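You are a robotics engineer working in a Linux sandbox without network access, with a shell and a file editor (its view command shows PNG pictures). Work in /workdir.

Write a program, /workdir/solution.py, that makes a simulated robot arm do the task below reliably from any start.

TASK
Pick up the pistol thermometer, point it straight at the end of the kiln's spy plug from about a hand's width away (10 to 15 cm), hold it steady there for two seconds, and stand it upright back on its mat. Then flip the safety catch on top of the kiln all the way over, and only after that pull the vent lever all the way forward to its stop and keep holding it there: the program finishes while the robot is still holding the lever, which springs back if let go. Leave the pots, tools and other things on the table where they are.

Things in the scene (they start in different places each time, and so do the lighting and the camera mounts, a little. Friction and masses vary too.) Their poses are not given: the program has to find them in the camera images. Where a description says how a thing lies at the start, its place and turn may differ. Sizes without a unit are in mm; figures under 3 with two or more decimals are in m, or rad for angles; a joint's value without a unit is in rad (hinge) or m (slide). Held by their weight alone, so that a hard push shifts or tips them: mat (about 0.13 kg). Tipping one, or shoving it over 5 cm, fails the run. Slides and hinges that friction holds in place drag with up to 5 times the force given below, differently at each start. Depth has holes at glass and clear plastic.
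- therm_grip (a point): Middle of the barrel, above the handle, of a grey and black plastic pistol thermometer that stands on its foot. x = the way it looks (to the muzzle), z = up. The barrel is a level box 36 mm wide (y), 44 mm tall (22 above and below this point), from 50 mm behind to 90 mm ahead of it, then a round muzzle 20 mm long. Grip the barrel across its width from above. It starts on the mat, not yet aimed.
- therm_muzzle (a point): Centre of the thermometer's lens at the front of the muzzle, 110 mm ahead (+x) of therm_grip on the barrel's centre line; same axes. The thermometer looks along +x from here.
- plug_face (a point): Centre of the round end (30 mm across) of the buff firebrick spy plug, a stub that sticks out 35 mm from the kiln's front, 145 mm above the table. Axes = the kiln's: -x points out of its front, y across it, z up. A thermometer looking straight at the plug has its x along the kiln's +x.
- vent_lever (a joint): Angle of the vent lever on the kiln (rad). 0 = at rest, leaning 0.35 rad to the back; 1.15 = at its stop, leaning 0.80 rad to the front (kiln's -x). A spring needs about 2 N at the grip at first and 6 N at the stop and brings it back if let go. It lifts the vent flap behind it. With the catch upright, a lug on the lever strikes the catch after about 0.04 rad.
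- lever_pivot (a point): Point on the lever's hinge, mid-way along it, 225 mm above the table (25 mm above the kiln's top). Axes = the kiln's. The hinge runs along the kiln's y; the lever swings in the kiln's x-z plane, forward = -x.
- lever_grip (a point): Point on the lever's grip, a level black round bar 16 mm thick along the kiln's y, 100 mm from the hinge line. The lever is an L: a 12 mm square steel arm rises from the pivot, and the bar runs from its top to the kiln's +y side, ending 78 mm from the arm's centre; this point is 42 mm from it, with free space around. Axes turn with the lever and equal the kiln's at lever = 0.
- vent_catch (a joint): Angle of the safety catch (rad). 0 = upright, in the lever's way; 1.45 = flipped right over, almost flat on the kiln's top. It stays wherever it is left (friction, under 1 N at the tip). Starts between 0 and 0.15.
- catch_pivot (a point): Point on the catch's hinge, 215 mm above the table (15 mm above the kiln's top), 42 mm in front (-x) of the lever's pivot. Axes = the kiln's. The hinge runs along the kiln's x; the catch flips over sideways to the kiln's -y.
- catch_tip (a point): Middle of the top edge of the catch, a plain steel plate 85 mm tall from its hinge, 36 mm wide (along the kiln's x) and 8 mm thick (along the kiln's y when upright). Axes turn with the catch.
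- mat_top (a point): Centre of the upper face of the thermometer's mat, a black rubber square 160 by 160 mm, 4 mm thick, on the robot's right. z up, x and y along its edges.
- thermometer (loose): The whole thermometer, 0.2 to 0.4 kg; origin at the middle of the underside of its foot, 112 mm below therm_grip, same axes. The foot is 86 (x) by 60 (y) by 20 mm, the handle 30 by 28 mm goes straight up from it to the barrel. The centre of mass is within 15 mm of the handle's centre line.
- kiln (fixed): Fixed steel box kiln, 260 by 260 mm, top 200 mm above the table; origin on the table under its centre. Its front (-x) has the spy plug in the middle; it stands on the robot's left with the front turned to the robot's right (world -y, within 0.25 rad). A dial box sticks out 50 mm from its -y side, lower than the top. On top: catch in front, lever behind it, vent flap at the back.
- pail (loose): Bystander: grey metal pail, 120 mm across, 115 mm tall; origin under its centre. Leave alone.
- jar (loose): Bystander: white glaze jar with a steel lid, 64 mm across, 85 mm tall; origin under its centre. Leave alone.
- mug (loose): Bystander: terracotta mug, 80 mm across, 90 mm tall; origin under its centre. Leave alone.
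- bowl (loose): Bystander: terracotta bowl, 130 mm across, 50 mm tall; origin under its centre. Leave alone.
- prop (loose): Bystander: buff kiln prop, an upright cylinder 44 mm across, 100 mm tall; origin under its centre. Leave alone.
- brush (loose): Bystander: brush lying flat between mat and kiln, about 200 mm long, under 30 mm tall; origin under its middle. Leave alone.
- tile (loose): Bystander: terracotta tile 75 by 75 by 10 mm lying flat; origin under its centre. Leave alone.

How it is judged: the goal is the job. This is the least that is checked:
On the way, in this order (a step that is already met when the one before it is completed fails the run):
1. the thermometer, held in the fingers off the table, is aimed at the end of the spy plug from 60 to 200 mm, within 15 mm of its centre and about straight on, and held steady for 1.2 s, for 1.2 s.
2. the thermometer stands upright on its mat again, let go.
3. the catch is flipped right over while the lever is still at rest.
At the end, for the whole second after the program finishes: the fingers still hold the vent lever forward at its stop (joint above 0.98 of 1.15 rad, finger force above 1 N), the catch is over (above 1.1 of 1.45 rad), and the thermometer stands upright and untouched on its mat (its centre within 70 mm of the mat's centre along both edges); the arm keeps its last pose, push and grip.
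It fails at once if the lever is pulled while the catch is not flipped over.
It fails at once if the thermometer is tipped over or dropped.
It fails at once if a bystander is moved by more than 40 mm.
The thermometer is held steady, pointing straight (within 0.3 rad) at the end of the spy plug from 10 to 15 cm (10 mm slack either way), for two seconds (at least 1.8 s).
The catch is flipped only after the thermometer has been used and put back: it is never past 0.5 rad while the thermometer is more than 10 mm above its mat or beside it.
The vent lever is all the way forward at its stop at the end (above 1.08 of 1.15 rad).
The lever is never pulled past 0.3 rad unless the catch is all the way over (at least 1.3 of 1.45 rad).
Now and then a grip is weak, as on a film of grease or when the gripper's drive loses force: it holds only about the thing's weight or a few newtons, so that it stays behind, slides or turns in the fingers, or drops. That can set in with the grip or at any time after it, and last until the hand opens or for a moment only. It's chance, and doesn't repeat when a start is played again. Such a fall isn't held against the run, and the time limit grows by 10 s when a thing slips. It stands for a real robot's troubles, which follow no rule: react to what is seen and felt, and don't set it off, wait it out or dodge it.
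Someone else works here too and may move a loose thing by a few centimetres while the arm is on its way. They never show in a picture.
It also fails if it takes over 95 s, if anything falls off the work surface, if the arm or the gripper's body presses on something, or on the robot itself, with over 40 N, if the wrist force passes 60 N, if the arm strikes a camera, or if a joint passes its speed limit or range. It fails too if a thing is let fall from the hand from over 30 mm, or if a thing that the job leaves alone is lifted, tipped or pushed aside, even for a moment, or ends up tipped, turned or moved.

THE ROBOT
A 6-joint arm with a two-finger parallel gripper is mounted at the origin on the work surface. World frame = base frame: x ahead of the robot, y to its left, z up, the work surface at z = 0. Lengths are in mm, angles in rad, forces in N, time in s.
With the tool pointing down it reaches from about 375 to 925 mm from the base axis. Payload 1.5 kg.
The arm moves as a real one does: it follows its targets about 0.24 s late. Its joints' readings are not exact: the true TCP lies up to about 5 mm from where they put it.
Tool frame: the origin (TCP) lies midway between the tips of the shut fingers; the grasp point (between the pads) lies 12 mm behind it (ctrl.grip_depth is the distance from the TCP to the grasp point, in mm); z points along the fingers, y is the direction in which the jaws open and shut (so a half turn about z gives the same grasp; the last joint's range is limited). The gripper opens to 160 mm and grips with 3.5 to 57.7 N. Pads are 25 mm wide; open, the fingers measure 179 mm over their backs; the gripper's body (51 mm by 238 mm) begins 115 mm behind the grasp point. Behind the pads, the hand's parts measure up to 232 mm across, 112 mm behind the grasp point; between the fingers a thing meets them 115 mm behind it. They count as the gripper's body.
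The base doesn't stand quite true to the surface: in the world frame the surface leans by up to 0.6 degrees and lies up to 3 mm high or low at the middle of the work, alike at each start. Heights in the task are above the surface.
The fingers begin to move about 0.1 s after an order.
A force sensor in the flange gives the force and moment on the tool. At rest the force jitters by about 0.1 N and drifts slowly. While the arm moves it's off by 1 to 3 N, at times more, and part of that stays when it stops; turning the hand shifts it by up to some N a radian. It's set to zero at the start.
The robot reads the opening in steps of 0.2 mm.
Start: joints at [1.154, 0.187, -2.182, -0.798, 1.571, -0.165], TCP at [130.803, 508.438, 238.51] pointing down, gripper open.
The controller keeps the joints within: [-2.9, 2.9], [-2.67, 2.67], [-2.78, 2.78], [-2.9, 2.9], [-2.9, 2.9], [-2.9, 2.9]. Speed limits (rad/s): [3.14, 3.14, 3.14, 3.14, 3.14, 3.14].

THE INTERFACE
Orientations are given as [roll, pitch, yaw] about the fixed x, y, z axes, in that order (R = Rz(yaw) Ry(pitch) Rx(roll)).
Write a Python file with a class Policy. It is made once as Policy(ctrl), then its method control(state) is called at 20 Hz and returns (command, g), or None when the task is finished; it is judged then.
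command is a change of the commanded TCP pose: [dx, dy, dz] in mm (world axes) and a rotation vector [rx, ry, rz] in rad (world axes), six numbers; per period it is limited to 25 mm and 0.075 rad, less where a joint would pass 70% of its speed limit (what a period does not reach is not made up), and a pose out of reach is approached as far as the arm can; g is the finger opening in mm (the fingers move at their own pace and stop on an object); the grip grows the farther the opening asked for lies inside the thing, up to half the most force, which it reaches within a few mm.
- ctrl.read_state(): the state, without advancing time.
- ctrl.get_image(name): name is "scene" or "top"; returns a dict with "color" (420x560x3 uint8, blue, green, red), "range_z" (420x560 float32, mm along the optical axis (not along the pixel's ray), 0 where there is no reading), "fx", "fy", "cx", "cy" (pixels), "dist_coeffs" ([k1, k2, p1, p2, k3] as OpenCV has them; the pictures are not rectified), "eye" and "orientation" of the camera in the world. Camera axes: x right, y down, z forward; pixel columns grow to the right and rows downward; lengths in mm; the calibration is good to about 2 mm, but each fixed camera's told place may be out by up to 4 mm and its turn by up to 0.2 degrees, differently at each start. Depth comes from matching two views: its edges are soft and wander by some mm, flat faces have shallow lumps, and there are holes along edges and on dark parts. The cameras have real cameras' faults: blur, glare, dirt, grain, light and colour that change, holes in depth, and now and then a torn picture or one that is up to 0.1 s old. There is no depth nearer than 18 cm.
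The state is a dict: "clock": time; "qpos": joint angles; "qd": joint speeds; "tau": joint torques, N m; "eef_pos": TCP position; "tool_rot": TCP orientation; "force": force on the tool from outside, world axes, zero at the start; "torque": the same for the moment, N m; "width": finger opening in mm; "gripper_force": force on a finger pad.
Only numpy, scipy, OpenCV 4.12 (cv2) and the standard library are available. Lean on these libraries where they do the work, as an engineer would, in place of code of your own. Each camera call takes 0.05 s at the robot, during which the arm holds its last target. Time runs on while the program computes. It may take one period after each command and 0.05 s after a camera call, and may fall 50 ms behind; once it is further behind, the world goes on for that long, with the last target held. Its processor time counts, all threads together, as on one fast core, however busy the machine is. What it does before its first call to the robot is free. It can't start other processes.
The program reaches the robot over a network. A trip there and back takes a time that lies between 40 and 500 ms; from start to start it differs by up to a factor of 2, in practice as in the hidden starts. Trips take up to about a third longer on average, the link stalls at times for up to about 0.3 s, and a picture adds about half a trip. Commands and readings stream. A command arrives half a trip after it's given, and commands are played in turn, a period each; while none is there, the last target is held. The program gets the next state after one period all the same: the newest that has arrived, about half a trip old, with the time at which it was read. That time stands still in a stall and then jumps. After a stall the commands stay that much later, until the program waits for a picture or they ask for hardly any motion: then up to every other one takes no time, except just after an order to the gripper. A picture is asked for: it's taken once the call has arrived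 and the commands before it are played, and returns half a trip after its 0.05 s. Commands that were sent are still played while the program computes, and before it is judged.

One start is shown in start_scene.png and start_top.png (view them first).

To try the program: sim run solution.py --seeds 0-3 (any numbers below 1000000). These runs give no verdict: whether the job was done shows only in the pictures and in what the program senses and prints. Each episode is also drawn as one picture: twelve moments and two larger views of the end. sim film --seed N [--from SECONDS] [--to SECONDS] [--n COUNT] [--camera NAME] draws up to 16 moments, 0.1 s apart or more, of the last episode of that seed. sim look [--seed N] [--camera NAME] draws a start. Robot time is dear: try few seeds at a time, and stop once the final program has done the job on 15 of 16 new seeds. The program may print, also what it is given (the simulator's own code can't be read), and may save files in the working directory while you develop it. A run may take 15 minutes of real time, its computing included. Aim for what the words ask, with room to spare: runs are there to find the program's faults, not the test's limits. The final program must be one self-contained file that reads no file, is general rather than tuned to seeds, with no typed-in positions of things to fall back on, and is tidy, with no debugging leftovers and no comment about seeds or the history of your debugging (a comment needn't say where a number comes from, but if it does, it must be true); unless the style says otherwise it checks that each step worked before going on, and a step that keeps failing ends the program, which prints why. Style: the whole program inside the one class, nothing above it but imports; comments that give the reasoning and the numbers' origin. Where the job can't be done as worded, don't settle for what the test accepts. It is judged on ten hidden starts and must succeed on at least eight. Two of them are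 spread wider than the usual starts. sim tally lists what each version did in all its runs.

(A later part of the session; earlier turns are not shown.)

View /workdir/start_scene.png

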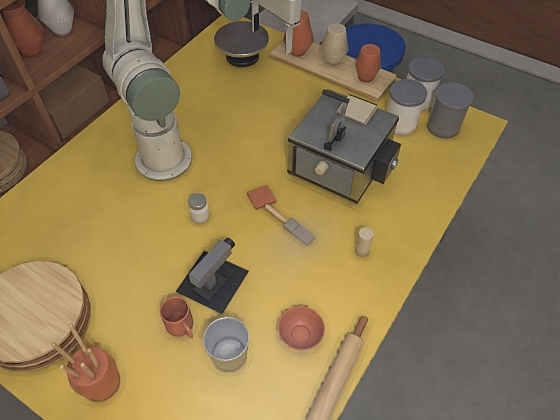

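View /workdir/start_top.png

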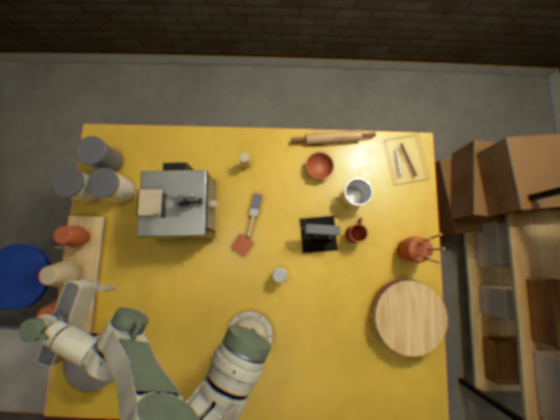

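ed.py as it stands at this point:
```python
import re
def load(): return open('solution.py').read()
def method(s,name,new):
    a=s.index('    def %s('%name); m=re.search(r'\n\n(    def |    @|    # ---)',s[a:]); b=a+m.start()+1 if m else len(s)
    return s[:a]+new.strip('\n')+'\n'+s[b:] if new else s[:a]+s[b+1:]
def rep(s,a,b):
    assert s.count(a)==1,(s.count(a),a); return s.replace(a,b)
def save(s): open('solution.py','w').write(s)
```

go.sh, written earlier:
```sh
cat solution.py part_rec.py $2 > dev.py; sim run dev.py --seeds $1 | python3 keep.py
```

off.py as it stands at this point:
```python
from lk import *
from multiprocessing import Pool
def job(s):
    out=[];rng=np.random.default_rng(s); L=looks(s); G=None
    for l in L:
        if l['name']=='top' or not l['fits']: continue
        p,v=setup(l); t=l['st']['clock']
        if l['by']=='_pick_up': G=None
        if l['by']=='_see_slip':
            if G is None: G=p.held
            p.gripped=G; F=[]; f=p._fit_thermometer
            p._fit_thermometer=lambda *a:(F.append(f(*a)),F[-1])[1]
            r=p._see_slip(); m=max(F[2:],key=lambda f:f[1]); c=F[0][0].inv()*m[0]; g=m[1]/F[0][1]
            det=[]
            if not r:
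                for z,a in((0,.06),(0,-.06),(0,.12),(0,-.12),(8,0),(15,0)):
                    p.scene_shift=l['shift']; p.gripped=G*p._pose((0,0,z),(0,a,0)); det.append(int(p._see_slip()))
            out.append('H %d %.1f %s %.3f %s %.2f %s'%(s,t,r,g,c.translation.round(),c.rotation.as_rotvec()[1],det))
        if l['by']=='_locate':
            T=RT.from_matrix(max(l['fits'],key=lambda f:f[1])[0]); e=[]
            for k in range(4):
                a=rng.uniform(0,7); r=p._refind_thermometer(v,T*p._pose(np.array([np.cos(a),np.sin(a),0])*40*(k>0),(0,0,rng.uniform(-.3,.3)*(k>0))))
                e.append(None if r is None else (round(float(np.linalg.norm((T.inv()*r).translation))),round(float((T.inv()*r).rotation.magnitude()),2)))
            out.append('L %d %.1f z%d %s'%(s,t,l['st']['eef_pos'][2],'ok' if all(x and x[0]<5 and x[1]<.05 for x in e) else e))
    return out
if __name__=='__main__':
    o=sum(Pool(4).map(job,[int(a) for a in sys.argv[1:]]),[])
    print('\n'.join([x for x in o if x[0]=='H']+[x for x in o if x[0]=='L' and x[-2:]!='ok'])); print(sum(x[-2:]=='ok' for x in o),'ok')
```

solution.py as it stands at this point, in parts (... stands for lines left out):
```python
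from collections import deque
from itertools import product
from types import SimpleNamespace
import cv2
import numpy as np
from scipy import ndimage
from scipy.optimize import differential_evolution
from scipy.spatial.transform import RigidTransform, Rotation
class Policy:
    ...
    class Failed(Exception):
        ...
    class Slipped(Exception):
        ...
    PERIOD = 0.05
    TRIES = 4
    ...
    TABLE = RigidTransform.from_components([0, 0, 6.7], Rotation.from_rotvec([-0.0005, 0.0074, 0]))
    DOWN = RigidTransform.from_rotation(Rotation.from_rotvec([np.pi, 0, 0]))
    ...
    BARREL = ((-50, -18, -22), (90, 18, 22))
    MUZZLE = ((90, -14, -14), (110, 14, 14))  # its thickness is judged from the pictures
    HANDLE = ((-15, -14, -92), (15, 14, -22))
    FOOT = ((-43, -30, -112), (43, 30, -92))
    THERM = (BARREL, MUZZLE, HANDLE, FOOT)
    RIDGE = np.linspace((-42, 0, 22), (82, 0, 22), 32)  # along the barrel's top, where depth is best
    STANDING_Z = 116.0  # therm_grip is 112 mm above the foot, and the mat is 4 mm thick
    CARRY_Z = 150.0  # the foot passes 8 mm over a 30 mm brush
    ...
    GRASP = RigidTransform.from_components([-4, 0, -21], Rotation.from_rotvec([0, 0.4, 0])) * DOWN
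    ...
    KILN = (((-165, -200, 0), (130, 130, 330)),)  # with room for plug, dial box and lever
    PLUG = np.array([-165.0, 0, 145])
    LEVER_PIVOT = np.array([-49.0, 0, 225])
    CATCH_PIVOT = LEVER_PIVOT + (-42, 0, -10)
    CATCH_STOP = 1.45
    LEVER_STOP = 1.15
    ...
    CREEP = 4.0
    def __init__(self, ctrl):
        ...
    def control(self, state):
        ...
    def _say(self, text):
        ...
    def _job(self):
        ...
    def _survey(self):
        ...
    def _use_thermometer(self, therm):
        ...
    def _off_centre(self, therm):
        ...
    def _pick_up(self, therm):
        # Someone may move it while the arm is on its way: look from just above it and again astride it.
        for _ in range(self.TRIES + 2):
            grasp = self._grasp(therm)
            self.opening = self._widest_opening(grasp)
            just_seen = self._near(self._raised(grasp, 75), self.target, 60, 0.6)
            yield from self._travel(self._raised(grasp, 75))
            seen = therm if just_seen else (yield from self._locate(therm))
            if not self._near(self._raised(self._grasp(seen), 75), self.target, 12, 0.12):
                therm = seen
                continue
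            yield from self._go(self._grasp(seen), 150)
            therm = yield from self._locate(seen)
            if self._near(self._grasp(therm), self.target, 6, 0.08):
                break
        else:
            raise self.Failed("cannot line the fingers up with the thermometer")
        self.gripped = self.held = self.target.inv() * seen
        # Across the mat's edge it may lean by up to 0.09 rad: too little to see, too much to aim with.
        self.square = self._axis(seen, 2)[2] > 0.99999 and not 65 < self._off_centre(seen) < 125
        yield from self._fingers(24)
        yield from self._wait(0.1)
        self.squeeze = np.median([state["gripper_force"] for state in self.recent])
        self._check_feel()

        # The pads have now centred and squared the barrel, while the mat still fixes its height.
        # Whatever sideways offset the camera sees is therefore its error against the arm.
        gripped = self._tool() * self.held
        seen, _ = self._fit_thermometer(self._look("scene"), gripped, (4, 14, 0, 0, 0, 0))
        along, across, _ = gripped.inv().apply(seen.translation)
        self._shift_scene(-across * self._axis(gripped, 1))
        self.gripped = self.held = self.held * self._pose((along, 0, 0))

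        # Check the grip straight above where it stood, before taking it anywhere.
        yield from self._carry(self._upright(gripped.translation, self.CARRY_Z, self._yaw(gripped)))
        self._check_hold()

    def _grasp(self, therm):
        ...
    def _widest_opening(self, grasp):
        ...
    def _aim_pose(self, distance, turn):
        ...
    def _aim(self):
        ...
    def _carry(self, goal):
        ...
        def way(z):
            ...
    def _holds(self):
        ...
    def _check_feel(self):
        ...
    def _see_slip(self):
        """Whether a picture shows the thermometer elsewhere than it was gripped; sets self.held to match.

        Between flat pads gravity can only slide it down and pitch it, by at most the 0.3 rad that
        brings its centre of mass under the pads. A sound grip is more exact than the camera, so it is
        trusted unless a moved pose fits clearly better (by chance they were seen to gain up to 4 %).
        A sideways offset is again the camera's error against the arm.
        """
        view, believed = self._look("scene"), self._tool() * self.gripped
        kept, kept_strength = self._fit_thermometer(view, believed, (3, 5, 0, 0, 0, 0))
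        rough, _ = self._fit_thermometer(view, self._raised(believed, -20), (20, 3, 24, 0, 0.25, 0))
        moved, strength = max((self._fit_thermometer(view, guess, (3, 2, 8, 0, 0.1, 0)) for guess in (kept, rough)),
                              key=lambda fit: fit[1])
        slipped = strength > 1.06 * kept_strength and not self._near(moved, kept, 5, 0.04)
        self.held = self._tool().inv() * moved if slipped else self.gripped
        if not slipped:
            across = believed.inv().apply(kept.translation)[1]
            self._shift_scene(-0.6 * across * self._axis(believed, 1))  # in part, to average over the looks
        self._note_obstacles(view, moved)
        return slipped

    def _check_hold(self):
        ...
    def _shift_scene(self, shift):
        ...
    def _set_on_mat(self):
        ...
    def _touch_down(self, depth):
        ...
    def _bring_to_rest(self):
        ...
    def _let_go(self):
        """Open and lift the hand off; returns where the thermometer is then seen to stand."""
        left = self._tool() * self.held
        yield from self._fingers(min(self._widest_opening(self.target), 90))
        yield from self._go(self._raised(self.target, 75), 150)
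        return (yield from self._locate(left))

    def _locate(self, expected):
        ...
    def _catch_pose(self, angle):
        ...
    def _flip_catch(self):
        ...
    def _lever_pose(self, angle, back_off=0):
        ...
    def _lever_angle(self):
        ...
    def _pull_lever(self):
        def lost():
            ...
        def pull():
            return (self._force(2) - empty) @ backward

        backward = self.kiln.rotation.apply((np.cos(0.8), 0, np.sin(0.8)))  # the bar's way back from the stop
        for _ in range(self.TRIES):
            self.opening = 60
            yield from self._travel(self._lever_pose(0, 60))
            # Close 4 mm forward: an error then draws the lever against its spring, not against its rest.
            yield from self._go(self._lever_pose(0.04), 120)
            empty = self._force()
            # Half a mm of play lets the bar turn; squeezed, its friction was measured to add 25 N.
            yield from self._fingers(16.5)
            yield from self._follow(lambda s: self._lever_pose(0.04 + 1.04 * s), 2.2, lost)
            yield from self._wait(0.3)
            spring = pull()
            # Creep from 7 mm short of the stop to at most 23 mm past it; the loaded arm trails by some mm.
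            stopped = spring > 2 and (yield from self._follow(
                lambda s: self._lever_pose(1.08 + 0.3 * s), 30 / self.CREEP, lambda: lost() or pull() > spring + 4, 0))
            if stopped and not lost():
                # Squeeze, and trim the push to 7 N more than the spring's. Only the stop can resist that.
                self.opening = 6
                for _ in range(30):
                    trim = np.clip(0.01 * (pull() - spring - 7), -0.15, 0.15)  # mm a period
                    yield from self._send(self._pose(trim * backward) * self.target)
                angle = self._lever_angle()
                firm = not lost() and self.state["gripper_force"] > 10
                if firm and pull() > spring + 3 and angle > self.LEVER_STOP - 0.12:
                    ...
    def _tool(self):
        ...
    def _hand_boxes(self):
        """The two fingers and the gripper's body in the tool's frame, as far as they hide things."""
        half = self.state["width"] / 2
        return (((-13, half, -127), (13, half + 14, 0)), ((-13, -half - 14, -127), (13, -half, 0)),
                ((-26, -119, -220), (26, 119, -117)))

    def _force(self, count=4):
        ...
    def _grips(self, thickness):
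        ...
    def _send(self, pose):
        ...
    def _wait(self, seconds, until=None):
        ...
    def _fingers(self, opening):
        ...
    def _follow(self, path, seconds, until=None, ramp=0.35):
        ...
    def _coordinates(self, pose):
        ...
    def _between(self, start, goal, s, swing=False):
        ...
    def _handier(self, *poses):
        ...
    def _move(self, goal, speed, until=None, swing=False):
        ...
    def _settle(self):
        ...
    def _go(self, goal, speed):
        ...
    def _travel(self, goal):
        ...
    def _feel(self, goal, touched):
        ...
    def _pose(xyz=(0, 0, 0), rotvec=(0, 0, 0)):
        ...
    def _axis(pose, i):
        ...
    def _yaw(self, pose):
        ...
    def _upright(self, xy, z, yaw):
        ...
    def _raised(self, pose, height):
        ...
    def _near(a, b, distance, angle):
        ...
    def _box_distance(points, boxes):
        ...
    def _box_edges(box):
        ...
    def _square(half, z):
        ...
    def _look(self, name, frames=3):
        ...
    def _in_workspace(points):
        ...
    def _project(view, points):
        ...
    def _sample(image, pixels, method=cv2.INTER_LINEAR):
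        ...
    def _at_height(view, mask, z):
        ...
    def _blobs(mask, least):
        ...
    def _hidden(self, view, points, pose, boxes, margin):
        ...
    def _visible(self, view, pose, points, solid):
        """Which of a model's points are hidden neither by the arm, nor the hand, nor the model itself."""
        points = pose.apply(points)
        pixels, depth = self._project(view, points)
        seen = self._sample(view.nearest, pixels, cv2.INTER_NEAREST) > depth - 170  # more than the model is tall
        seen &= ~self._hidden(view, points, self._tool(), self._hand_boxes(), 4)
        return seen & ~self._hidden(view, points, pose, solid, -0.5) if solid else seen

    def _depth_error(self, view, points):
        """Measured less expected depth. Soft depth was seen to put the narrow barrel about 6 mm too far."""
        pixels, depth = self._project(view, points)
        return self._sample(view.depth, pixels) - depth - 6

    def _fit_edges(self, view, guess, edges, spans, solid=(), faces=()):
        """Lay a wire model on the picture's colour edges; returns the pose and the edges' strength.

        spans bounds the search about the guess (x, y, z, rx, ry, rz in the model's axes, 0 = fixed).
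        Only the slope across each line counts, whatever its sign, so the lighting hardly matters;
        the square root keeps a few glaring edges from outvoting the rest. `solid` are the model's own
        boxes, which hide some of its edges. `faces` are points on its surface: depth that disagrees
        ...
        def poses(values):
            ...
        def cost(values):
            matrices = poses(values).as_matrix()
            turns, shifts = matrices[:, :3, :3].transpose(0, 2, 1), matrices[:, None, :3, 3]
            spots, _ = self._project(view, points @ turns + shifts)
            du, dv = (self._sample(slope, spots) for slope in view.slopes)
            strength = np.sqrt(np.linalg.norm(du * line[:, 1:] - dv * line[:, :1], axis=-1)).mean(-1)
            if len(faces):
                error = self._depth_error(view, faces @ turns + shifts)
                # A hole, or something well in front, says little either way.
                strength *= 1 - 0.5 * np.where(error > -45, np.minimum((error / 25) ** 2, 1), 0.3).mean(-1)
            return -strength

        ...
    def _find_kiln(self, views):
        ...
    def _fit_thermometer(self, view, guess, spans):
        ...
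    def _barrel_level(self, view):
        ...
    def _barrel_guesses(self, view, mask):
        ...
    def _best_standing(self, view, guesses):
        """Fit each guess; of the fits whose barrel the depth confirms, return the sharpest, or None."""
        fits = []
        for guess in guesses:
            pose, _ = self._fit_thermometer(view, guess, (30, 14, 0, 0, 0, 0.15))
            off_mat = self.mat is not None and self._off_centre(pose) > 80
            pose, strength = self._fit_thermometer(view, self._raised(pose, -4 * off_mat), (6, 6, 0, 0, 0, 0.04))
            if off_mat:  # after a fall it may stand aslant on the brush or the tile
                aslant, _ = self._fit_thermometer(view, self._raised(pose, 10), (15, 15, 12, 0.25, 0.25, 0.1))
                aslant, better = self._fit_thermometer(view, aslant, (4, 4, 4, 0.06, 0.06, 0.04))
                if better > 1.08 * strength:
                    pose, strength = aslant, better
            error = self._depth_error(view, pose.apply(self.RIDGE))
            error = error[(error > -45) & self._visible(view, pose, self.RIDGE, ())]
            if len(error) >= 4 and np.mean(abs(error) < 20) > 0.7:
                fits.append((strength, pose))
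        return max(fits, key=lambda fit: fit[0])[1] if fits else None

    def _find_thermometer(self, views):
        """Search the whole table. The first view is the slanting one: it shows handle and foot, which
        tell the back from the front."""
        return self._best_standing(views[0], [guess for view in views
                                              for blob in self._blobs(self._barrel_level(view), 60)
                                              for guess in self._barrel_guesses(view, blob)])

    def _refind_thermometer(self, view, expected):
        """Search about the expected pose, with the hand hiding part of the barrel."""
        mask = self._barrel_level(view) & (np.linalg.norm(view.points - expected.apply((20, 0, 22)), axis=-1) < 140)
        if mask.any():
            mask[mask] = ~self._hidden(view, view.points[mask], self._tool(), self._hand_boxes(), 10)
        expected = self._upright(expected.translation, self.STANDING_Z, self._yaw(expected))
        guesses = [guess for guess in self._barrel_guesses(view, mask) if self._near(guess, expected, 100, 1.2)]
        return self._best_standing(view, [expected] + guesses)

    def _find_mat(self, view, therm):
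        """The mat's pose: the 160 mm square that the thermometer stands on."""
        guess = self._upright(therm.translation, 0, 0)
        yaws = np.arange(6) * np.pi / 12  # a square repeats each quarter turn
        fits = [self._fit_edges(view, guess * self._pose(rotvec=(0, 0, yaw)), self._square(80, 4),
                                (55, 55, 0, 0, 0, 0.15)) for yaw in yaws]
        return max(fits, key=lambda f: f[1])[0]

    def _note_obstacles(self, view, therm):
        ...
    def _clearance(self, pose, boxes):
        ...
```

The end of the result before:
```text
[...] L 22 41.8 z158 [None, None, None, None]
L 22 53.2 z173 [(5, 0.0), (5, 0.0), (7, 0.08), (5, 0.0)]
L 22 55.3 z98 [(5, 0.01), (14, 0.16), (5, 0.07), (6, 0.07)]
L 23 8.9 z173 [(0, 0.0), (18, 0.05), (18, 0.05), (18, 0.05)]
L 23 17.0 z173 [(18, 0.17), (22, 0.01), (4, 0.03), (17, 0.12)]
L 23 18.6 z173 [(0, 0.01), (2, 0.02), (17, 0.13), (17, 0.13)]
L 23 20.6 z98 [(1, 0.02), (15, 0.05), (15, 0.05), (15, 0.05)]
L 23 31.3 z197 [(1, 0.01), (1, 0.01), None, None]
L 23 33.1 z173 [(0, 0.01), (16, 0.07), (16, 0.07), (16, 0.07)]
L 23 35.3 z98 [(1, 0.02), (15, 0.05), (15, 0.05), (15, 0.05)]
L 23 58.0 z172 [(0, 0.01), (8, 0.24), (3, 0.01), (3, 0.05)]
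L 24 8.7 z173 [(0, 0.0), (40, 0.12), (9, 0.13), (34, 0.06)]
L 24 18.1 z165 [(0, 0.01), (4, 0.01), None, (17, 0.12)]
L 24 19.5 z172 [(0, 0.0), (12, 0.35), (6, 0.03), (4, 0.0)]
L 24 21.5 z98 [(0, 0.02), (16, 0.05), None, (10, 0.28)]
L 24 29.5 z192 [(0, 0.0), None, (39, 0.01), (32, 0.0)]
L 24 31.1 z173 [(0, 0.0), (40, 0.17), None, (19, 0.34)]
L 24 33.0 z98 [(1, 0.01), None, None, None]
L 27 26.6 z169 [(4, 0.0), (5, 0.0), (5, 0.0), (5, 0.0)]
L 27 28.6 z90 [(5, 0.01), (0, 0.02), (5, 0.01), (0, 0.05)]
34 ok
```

```bash
cd /workdir; python3 - <<'E'
from ed import *
s=load()
s=method(s,'_depth_error','''
    def _depth_error(self, view, points):
        """Measured less expected depth, beyond the -6 to +11 mm that soft depth was seen to give on the barrel."""
        pixels, depth = self._project(view, points)
        error = self._sample(view.depth, pixels) - depth
        return error - np.clip(error, -6, 11)
''')
s=s.replace("error > -45, np.minimum((error / 25) ** 2, 1)","error > -35, np.minimum(abs(error) / 20, 1)").replace("error[(error > -45)","error[(error > -35)").replace("abs(error) < 20) > 0.7","abs(error) < 14) > 0.7")
s=method(s,'_refind_thermometer','''
    def _refind_thermometer(self, view, expected):
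        """Search within 55 mm and 0.45 rad of the expected pose, with the open hand close by."""
        # Wipe the hand out of the picture, or its long straight edges attract the search.
        for box in self._hand_boxes():
            corners, _ = self._project(view, self._tool().apply(list(product(*zip(*box)))))
            for slope in view.slopes:
                cv2.fillConvexPoly(slope, cv2.convexHull(corners.round().astype(np.int32)), 0)
        expected = self._upright(expected.translation, self.STANDING_Z, self._yaw(expected))
        guesses = [self._fit_thermometer(view, expected * self._pose((0, side, 0)), (55, 22, 0, 0, 0, 0.45))[0]
                   for side in (-33, 0, 33)]
        return self._best_standing(view, [expected] + guesses)
''')
s=rep(s,"((-13, half, -127), (13, half + 14, 0)), ((-13, -half - 14, -127), (13, -half, 0)),","((-15, half - 2, -127), (15, half + 12, 2)), ((-15, -half - 12, -127), (15, 2 - half, 2)),")
s=rep(s,"self._hand_boxes(), 4)","self._hand_boxes(), 3)")
s=rep(s,"""        slipped = strength > 1.06 * kept_strength and not self._near(moved, kept, 5, 0.04)
""","""        change = kept.inv() * moved
        slipped = strength > 1.07 * kept_strength and (change.translation[2] < -5 or change.rotation.magnitude() > 0.04)
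""")
s=rep(s,'''            just_seen = self._near(self._raised(grasp, 75), self.target, 60, 0.6)
            yield from self._travel(self._raised(grasp, 75))
''','''            just_seen = self._near(grasp * self.HOVER, self.target, 60, 0.6)
            yield from self._travel(grasp * self.HOVER)
''')
s=rep(s,"self._near(self._raised(self._grasp(seen), 75), self.target, 12, 0.12)","self._near(self._grasp(seen), grasp, 12, 0.12)")
s=rep(s,"self._go(self._raised(self.target, 75), 150)","self._go(self.target * self.HOVER, 250)")
s=rep(s,"self._go(self._grasp(seen), 150)","self._go(self._grasp(seen), 200)")
s=rep(s,"* DOWN\n\n","* DOWN\n    HOVER = RigidTransform.from_translation([0, 0, -140])  # drawn back so far, the fingers hide nothing either\n\n")
save(s)
E
OMP_NUM_THREADS=1 OPENBLAS_NUM_THREADS=1 python3 off.py 0 1 2 3 4 5 6 7 20 21 22 23 24 25 26 27 > off.log; awk '$1!="H" || $5>1.035' off.log
```

```text
H 0 18.5 False 1.041 [-0.  2. -3.] -0.02 [1, 0, 1, 1, 1, 1]
H 20 24.5 True 2.878 [  5.  -7. -34.] -0.00 []
H 21 17.4 True 2.956 [ -2.   3. -43.] -0.02 []
H 22 24.0 True 2.215 [ 18.  -5. -34.] 0.04 []
H 22 28.4 True 1.411 [12. -0. 10.] -0.18 []
H 22 36.3 True 1.449 [ 27.   0. -25.] 0.29 []
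H 22 58.4 True 1.093 [ 8.  2. -8.] 0.06 []
H 22 59.3 True 1.088 [ 7.  1. -6.] 0.06 []
H 23 25.0 True 1.953 [ -1.  -0. -38.] -0.01 []
H 23 25.9 True 2.408 [  3.  -0. -36.] -0.00 []
H 24 12.8 False 1.044 [ 0.  0. -0.] -0.04 [1, 0, 1, 1, 0, 1]
H 24 24.3 True 2.346 [ -2.  -5. -26.] -0.04 []
H 27 21.3 True 2.909 [ -1.   1. -44.] -0.02 []
L 0 10.7 z98 [(2, 0.06), (2, 0.06), (2, 0.06), (2, 0.06)]
L 2 10.9 z98 [(0, 0.01), (29, 0.01), (0, 0.01), (30, 0.05)]
L 20 28.4 z202 [(5, 0.0), (5, 0.0), (5, 0.0), (7, 0.01)]
L 20 30.5 z169 [(11, 0.01), (11, 0.01), (5, 0.0), (11, 0.01)]
L 20 32.6 z90 [(5, 0.0), (5, 0.01), (5, 0.0), (5, 0.01)]
L 21 21.5 z203 [(5, 0.0), (5, 0.0), (5, 0.0), (5, 0.0)]
L 21 23.6 z169 [(5, 0.0), (4, 0.0), (5, 0.0), (5, 0.0)]
L 21 25.8 z94 [(5, 0.0), (5, 0.0), (5, 0.01), (5, 0.0)]
L 21 46.8 z172 [(10, 0.06), (10, 0.06), (10, 0.06), (10, 0.06)]
L 22 41.8 z158 [(64, 0.34), None, None, (90, 0.36)]
L 22 53.2 z173 [(5, 0.01), (10, 0.06), (8, 0.07), (7, 0.07)]
L 22 55.3 z98 [(8, 0.06), (13, 0.14), (8, 0.06), (8, 0.06)]
L 23 11.0 z98 [(0, 0.01), (0, 0.02), (2, 0.07), (17, 0.01)]
L 23 17.0 z173 [(1, 0.01), (1, 0.01), (1, 0.01), (17, 0.07)]
L 23 18.6 z173 [(0, 0.0), (0, 0.0), (16, 0.04), (0, 0.0)]
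L 23 20.6 z98 [(1, 0.02), (16, 0.05), (16, 0.05), (1, 0.02)]
L 23 33.1 z173 [(0, 0.0), (16, 0.06), (0, 0.01), (0, 0.0)]
L 23 35.3 z98 [(1, 0.02), (1, 0.01), (16, 0.05), (15, 0.06)]
L 27 24.6 z205 [(1, 0.01), (2, 0.01), (5, 0.0), (1, 0.01)]
L 27 26.6 z169 [(5, 0.0), (5, 0.0), (5, 0.0), (5, 0.01)]
L 27 28.6 z90 [(2, 0.02), (5, 0.01), (2, 0.01), (2, 0.01)]
50 ok
```

```bash
cd /workdir; python3 - <<'E'
from ed import *
s=load()
s=rep(s,"self.target, 60, 0.6)","self.target, 25, 0.25)")
s=rep(s,"push to 7 N more","push to 5 N more"); s=rep(s,"spring - 7)","spring - 5)"); s=rep(s,"pull() > spring + 3 and","pull() > spring + 2.5 and")
s=rep(s,"seen to gain up to 4 %","seen to gain up to 5 %")
save(s)
E
cat > part_inj.py <<'E'


_Rec = Policy
class Policy(_Rec):
    t0 = None; done = False; n = 0; lev = 0
    def control(s, st):
        out = super().control(st)
        if out is None: return None
        if s.t0 is None and s.squeeze:
            r = np.random.default_rng(int(s.mat.translation[0] // 5)); s.t0 = st['clock'] + r.uniform(4.5, 8); s.len = r.choice([4, 999, 999])
        if s.t0 and not s.done and st['clock'] > s.t0:
            if s.n == 0: s._say('INJECT %d' % s.len)
            s.n += 1
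            if out[1] > 40 or s.n > s.len: s.done = True
            else: return out[0], 36.3
        if out[1] == 6 and s.lev < 30 and st['clock'] < 76:
            s.lev += 1; return out[0], 17.5
        return out
E
bash go.sh 1,3,5,25,22,28 part_inj.py | grep -v -e drawn -e 'hold False'
```

```text
seed 1: stopped at 95.01 s: out of time (95.01 s, 8.25 s of it while the program computed)
  peaks (forces smoothed over 0.04 s; joint_speed as a share of its limit): {'wrist_N': 14.86, 'joint_speed': 0.44}
  printed:
      8.7 s:   refind [-0.  -0.2  0. ] -0.000
     11.5 s:   refind [-0.1 -0.3  0. ] -0.013
     19.2 s: INJECT 4
     19.9 s:   hold True kept [-2.8 -1.1] free [  3.6   2.2 -20. ] pitch -0.094 gain 1.612 shift [-3.1  2.4] g 28.8
     19.9 s: slip: the thermometer has moved in the fingers
     20.9 s:   hold True kept [-3. -1.] free [  6.    3.1 -24.2] pitch -0.092 gain 1.771 shift [-3.1  2.4] g 28.8
     24.3 s:   refind [ 0.4 -7.2  2. ] -0.014
     29.2 s:   refind [-0.6 -0.5  1.2] 0.007
     46.2 s:   refind [-4.2 -2.5  4.6] 0.017
     50.1 s:   refind [-0.1  0.2  0. ] -0.013
     61.9 s: held on the plug for 2 s from 125 mm
     72.6 s:   refind [ 1.  -0.2 -0. ] 0.006
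     72.6 s: the thermometer stands on its mat
     83.1 s: the catch is on its stop (+0.6 mm from the expected height)
seed 3: stopped at 95.01 s: out of time (95.01 s, 9.94 s of it while the program computed)
  peaks (forces smoothed over 0.04 s; joint_speed as a share of its limit): {'wrist_N': 16.38, 'joint_speed': 0.42}
  printed:
      8.9 s:   refind [-0.1 -0.1  0. ] 0.003
     11.7 s:   refind [-0.5  0.1  0. ] -0.010
     21.0 s: INJECT 4
     21.3 s: slip: the grip fell from 29 to 2 N
     21.6 s:   hold True kept [-2.7 -5. ] free [ -5.8   4.  -20.3] pitch -0.134 gain 1.693 shift [1.1 0.9] g 28.8
     25.0 s:   refind [-15.6   2.3 -10.4] 0.054
     28.3 s:   refind [ 0.8 -0.1 -1.1] -0.015
     32.0 s:   refind [-2.4  0.3  1. ] 0.010
     46.9 s:   refind [ 0.4 -1.4  2.2] 0.008
     50.6 s:   refind [-0.9  0.4  0. ] -0.004
     61.1 s: held on the plug for 2 s from 125 mm
     70.8 s:   refind [ 0.5 -0.2 -0.2] 0.008
     70.8 s: the thermometer stands on its mat
     81.2 s: the catch is on its stop (+0.4 mm from the expected height)
     93.9 s: holding the lever on its stop (1.14 rad by the arm, 13 N)
seed 5: ran (80.92 s, 5.8 s of it while the program computed)
  peaks (forces smoothed over 0.04 s; joint_speed as a share of its limit): {'wrist_N': 13.81, 'joint_speed': 0.4}
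  printed:
      9.2 s:   refind [0.2 0.1 0. ] -0.004
     11.7 s:   refind [ 0.4 -0.3  0. ] -0.013
     14.9 s:   hold True kept [ 1.  -3.7] free [  2.7   6.8 -12.5] pitch 0.021 gain 1.082 shift [2.4 0.7] g 28.8
     14.9 s: slip: the thermometer has moved in the fingers
     15.8 s:   hold True kept [ 0.7 -3.7] free [  3.3   8.2 -15.3] pitch 0.022 gain 1.098 shift [2.4 0.7] g 28.8
     20.0 s: INJECT 999
     26.0 s: slip: the thermometer gives way instead of pressing on the mat
     30.7 s:   refind [-4.8 -1.9 15.8] 0.003
     34.4 s:   refind [ 0.5 -0.5  0. ] -0.009
     45.3 s: held on the plug for 2 s from 125 mm
     55.7 s:   refind [-1.9 -1.1  0.3] 0.018
     55.7 s: the thermometer stands on its mat
     66.3 s: the catch is on its stop (+0.5 mm from the expected height)
     78.8 s: holding the lever on its stop (1.13 rad by the arm, 12 N)
seed 25: ran (89.5 s, 8.8 s of it while the program computed)
  peaks (forces smoothed over 0.04 s; joint_speed as a share of its limit): {'wrist_N': 16.31, 'joint_speed': 0.42}
  printed:
      8.5 s:   refind [0.1 0.2 0. ] 0.004
     11.2 s:   refind [-0.   0.2  0. ] 0.012
     20.3 s: INJECT 4
     20.6 s: slip: the grip fell from 29 to 0 N
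     20.9 s:   hold True kept [3.  3.4] free [ -2.6  -0.6 -40.5] pitch -0.023 gain 2.416 shift [-0.7  2.5] g 28.8
     24.4 s:   refind [-1.2 -1.8  3.4] 0.028
     27.8 s:   refind [ 0.1 -0.2  0. ] -0.010
     31.5 s:   refind [ 0.4 -0.5  0.7] 0.046
     40.5 s: held on the plug for 2 s from 125 mm
     45.2 s:   hold True kept [-0.1  0. ] free [-3.8  1.   0. ] pitch -0.224 gain 1.180 shift [-0.3  2.5] g 28.7
     50.4 s:   refind [-20.9  -0.3  -7.9] -0.003
     50.4 s: the thermometer stands on its mat
     61.0 s: the catch is on its stop (+0.4 mm from the expected height)
     73.4 s: the lever is not held on its stop; easing it back to grip again
     87.3 s: holding the lever on its stop (1.14 rad by the arm, 13 N)
seed 22: ran (82.03 s, 5.32 s of it while the program computed)
  peaks (forces smoothed over 0.04 s; joint_speed as a share of its limit): {'wrist_N': 16.39, 'joint_speed': 0.42}
  printed:
      8.8 s:   refind [-0.6  0.3  0. ] -0.007
     11.5 s:   refind [ 0.4 -0.1  0. ] -0.013
     20.8 s: INJECT 999
     21.1 s: slip: the grip fell from 29 to 8 N
     32.4 s:   refind [ 0.1 -1.8  0.3] 0.011
     36.1 s:   refind [0.3 0.2 0. ] 0.007
     46.7 s: held on the plug for 2 s from 125 mm
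     56.6 s:   refind [-0.1 -0.4 -0.1] 0.013
     56.6 s: the thermometer stands on its mat
     67.1 s: the catch is on its stop (+0.5 mm from the expected height)
     79.8 s: holding the lever on its stop (1.15 rad by the arm, 14 N)
seed 28: ran (49.03 s, 6.38 s of it while the program computed)
  peaks (forces smoothed over 0.04 s; joint_speed as a share of its limit): {'wrist_N': 11.86, 'joint_speed': 0.68}
  printed:
      8.5 s:   refind [ 0. -0.  0.] 0.003
     11.2 s:   refind [0.1 0.1 0. ] 0.001
     19.5 s: INJECT 4
     23.2 s:   hold True kept [-2.8 -5. ] free [ -0.6   9.6 -19. ] pitch -0.007 gain 2.283 shift [ 1.2 -2.6] g 28.7
     23.2 s: slip: the thermometer has moved in the fingers
     25.2 s:   hold True kept [-3.   3.9] free [  0.6   1.  -21.8] pitch -0.016 gain 2.319 shift [ 1.2 -2.6] g 28.7
     28.6 s:   refind None
     28.6 s: lost sight of the thermometer; moving the arm out of the view
     46.8 s: giving up: the arm does not reach its target
6 run
```

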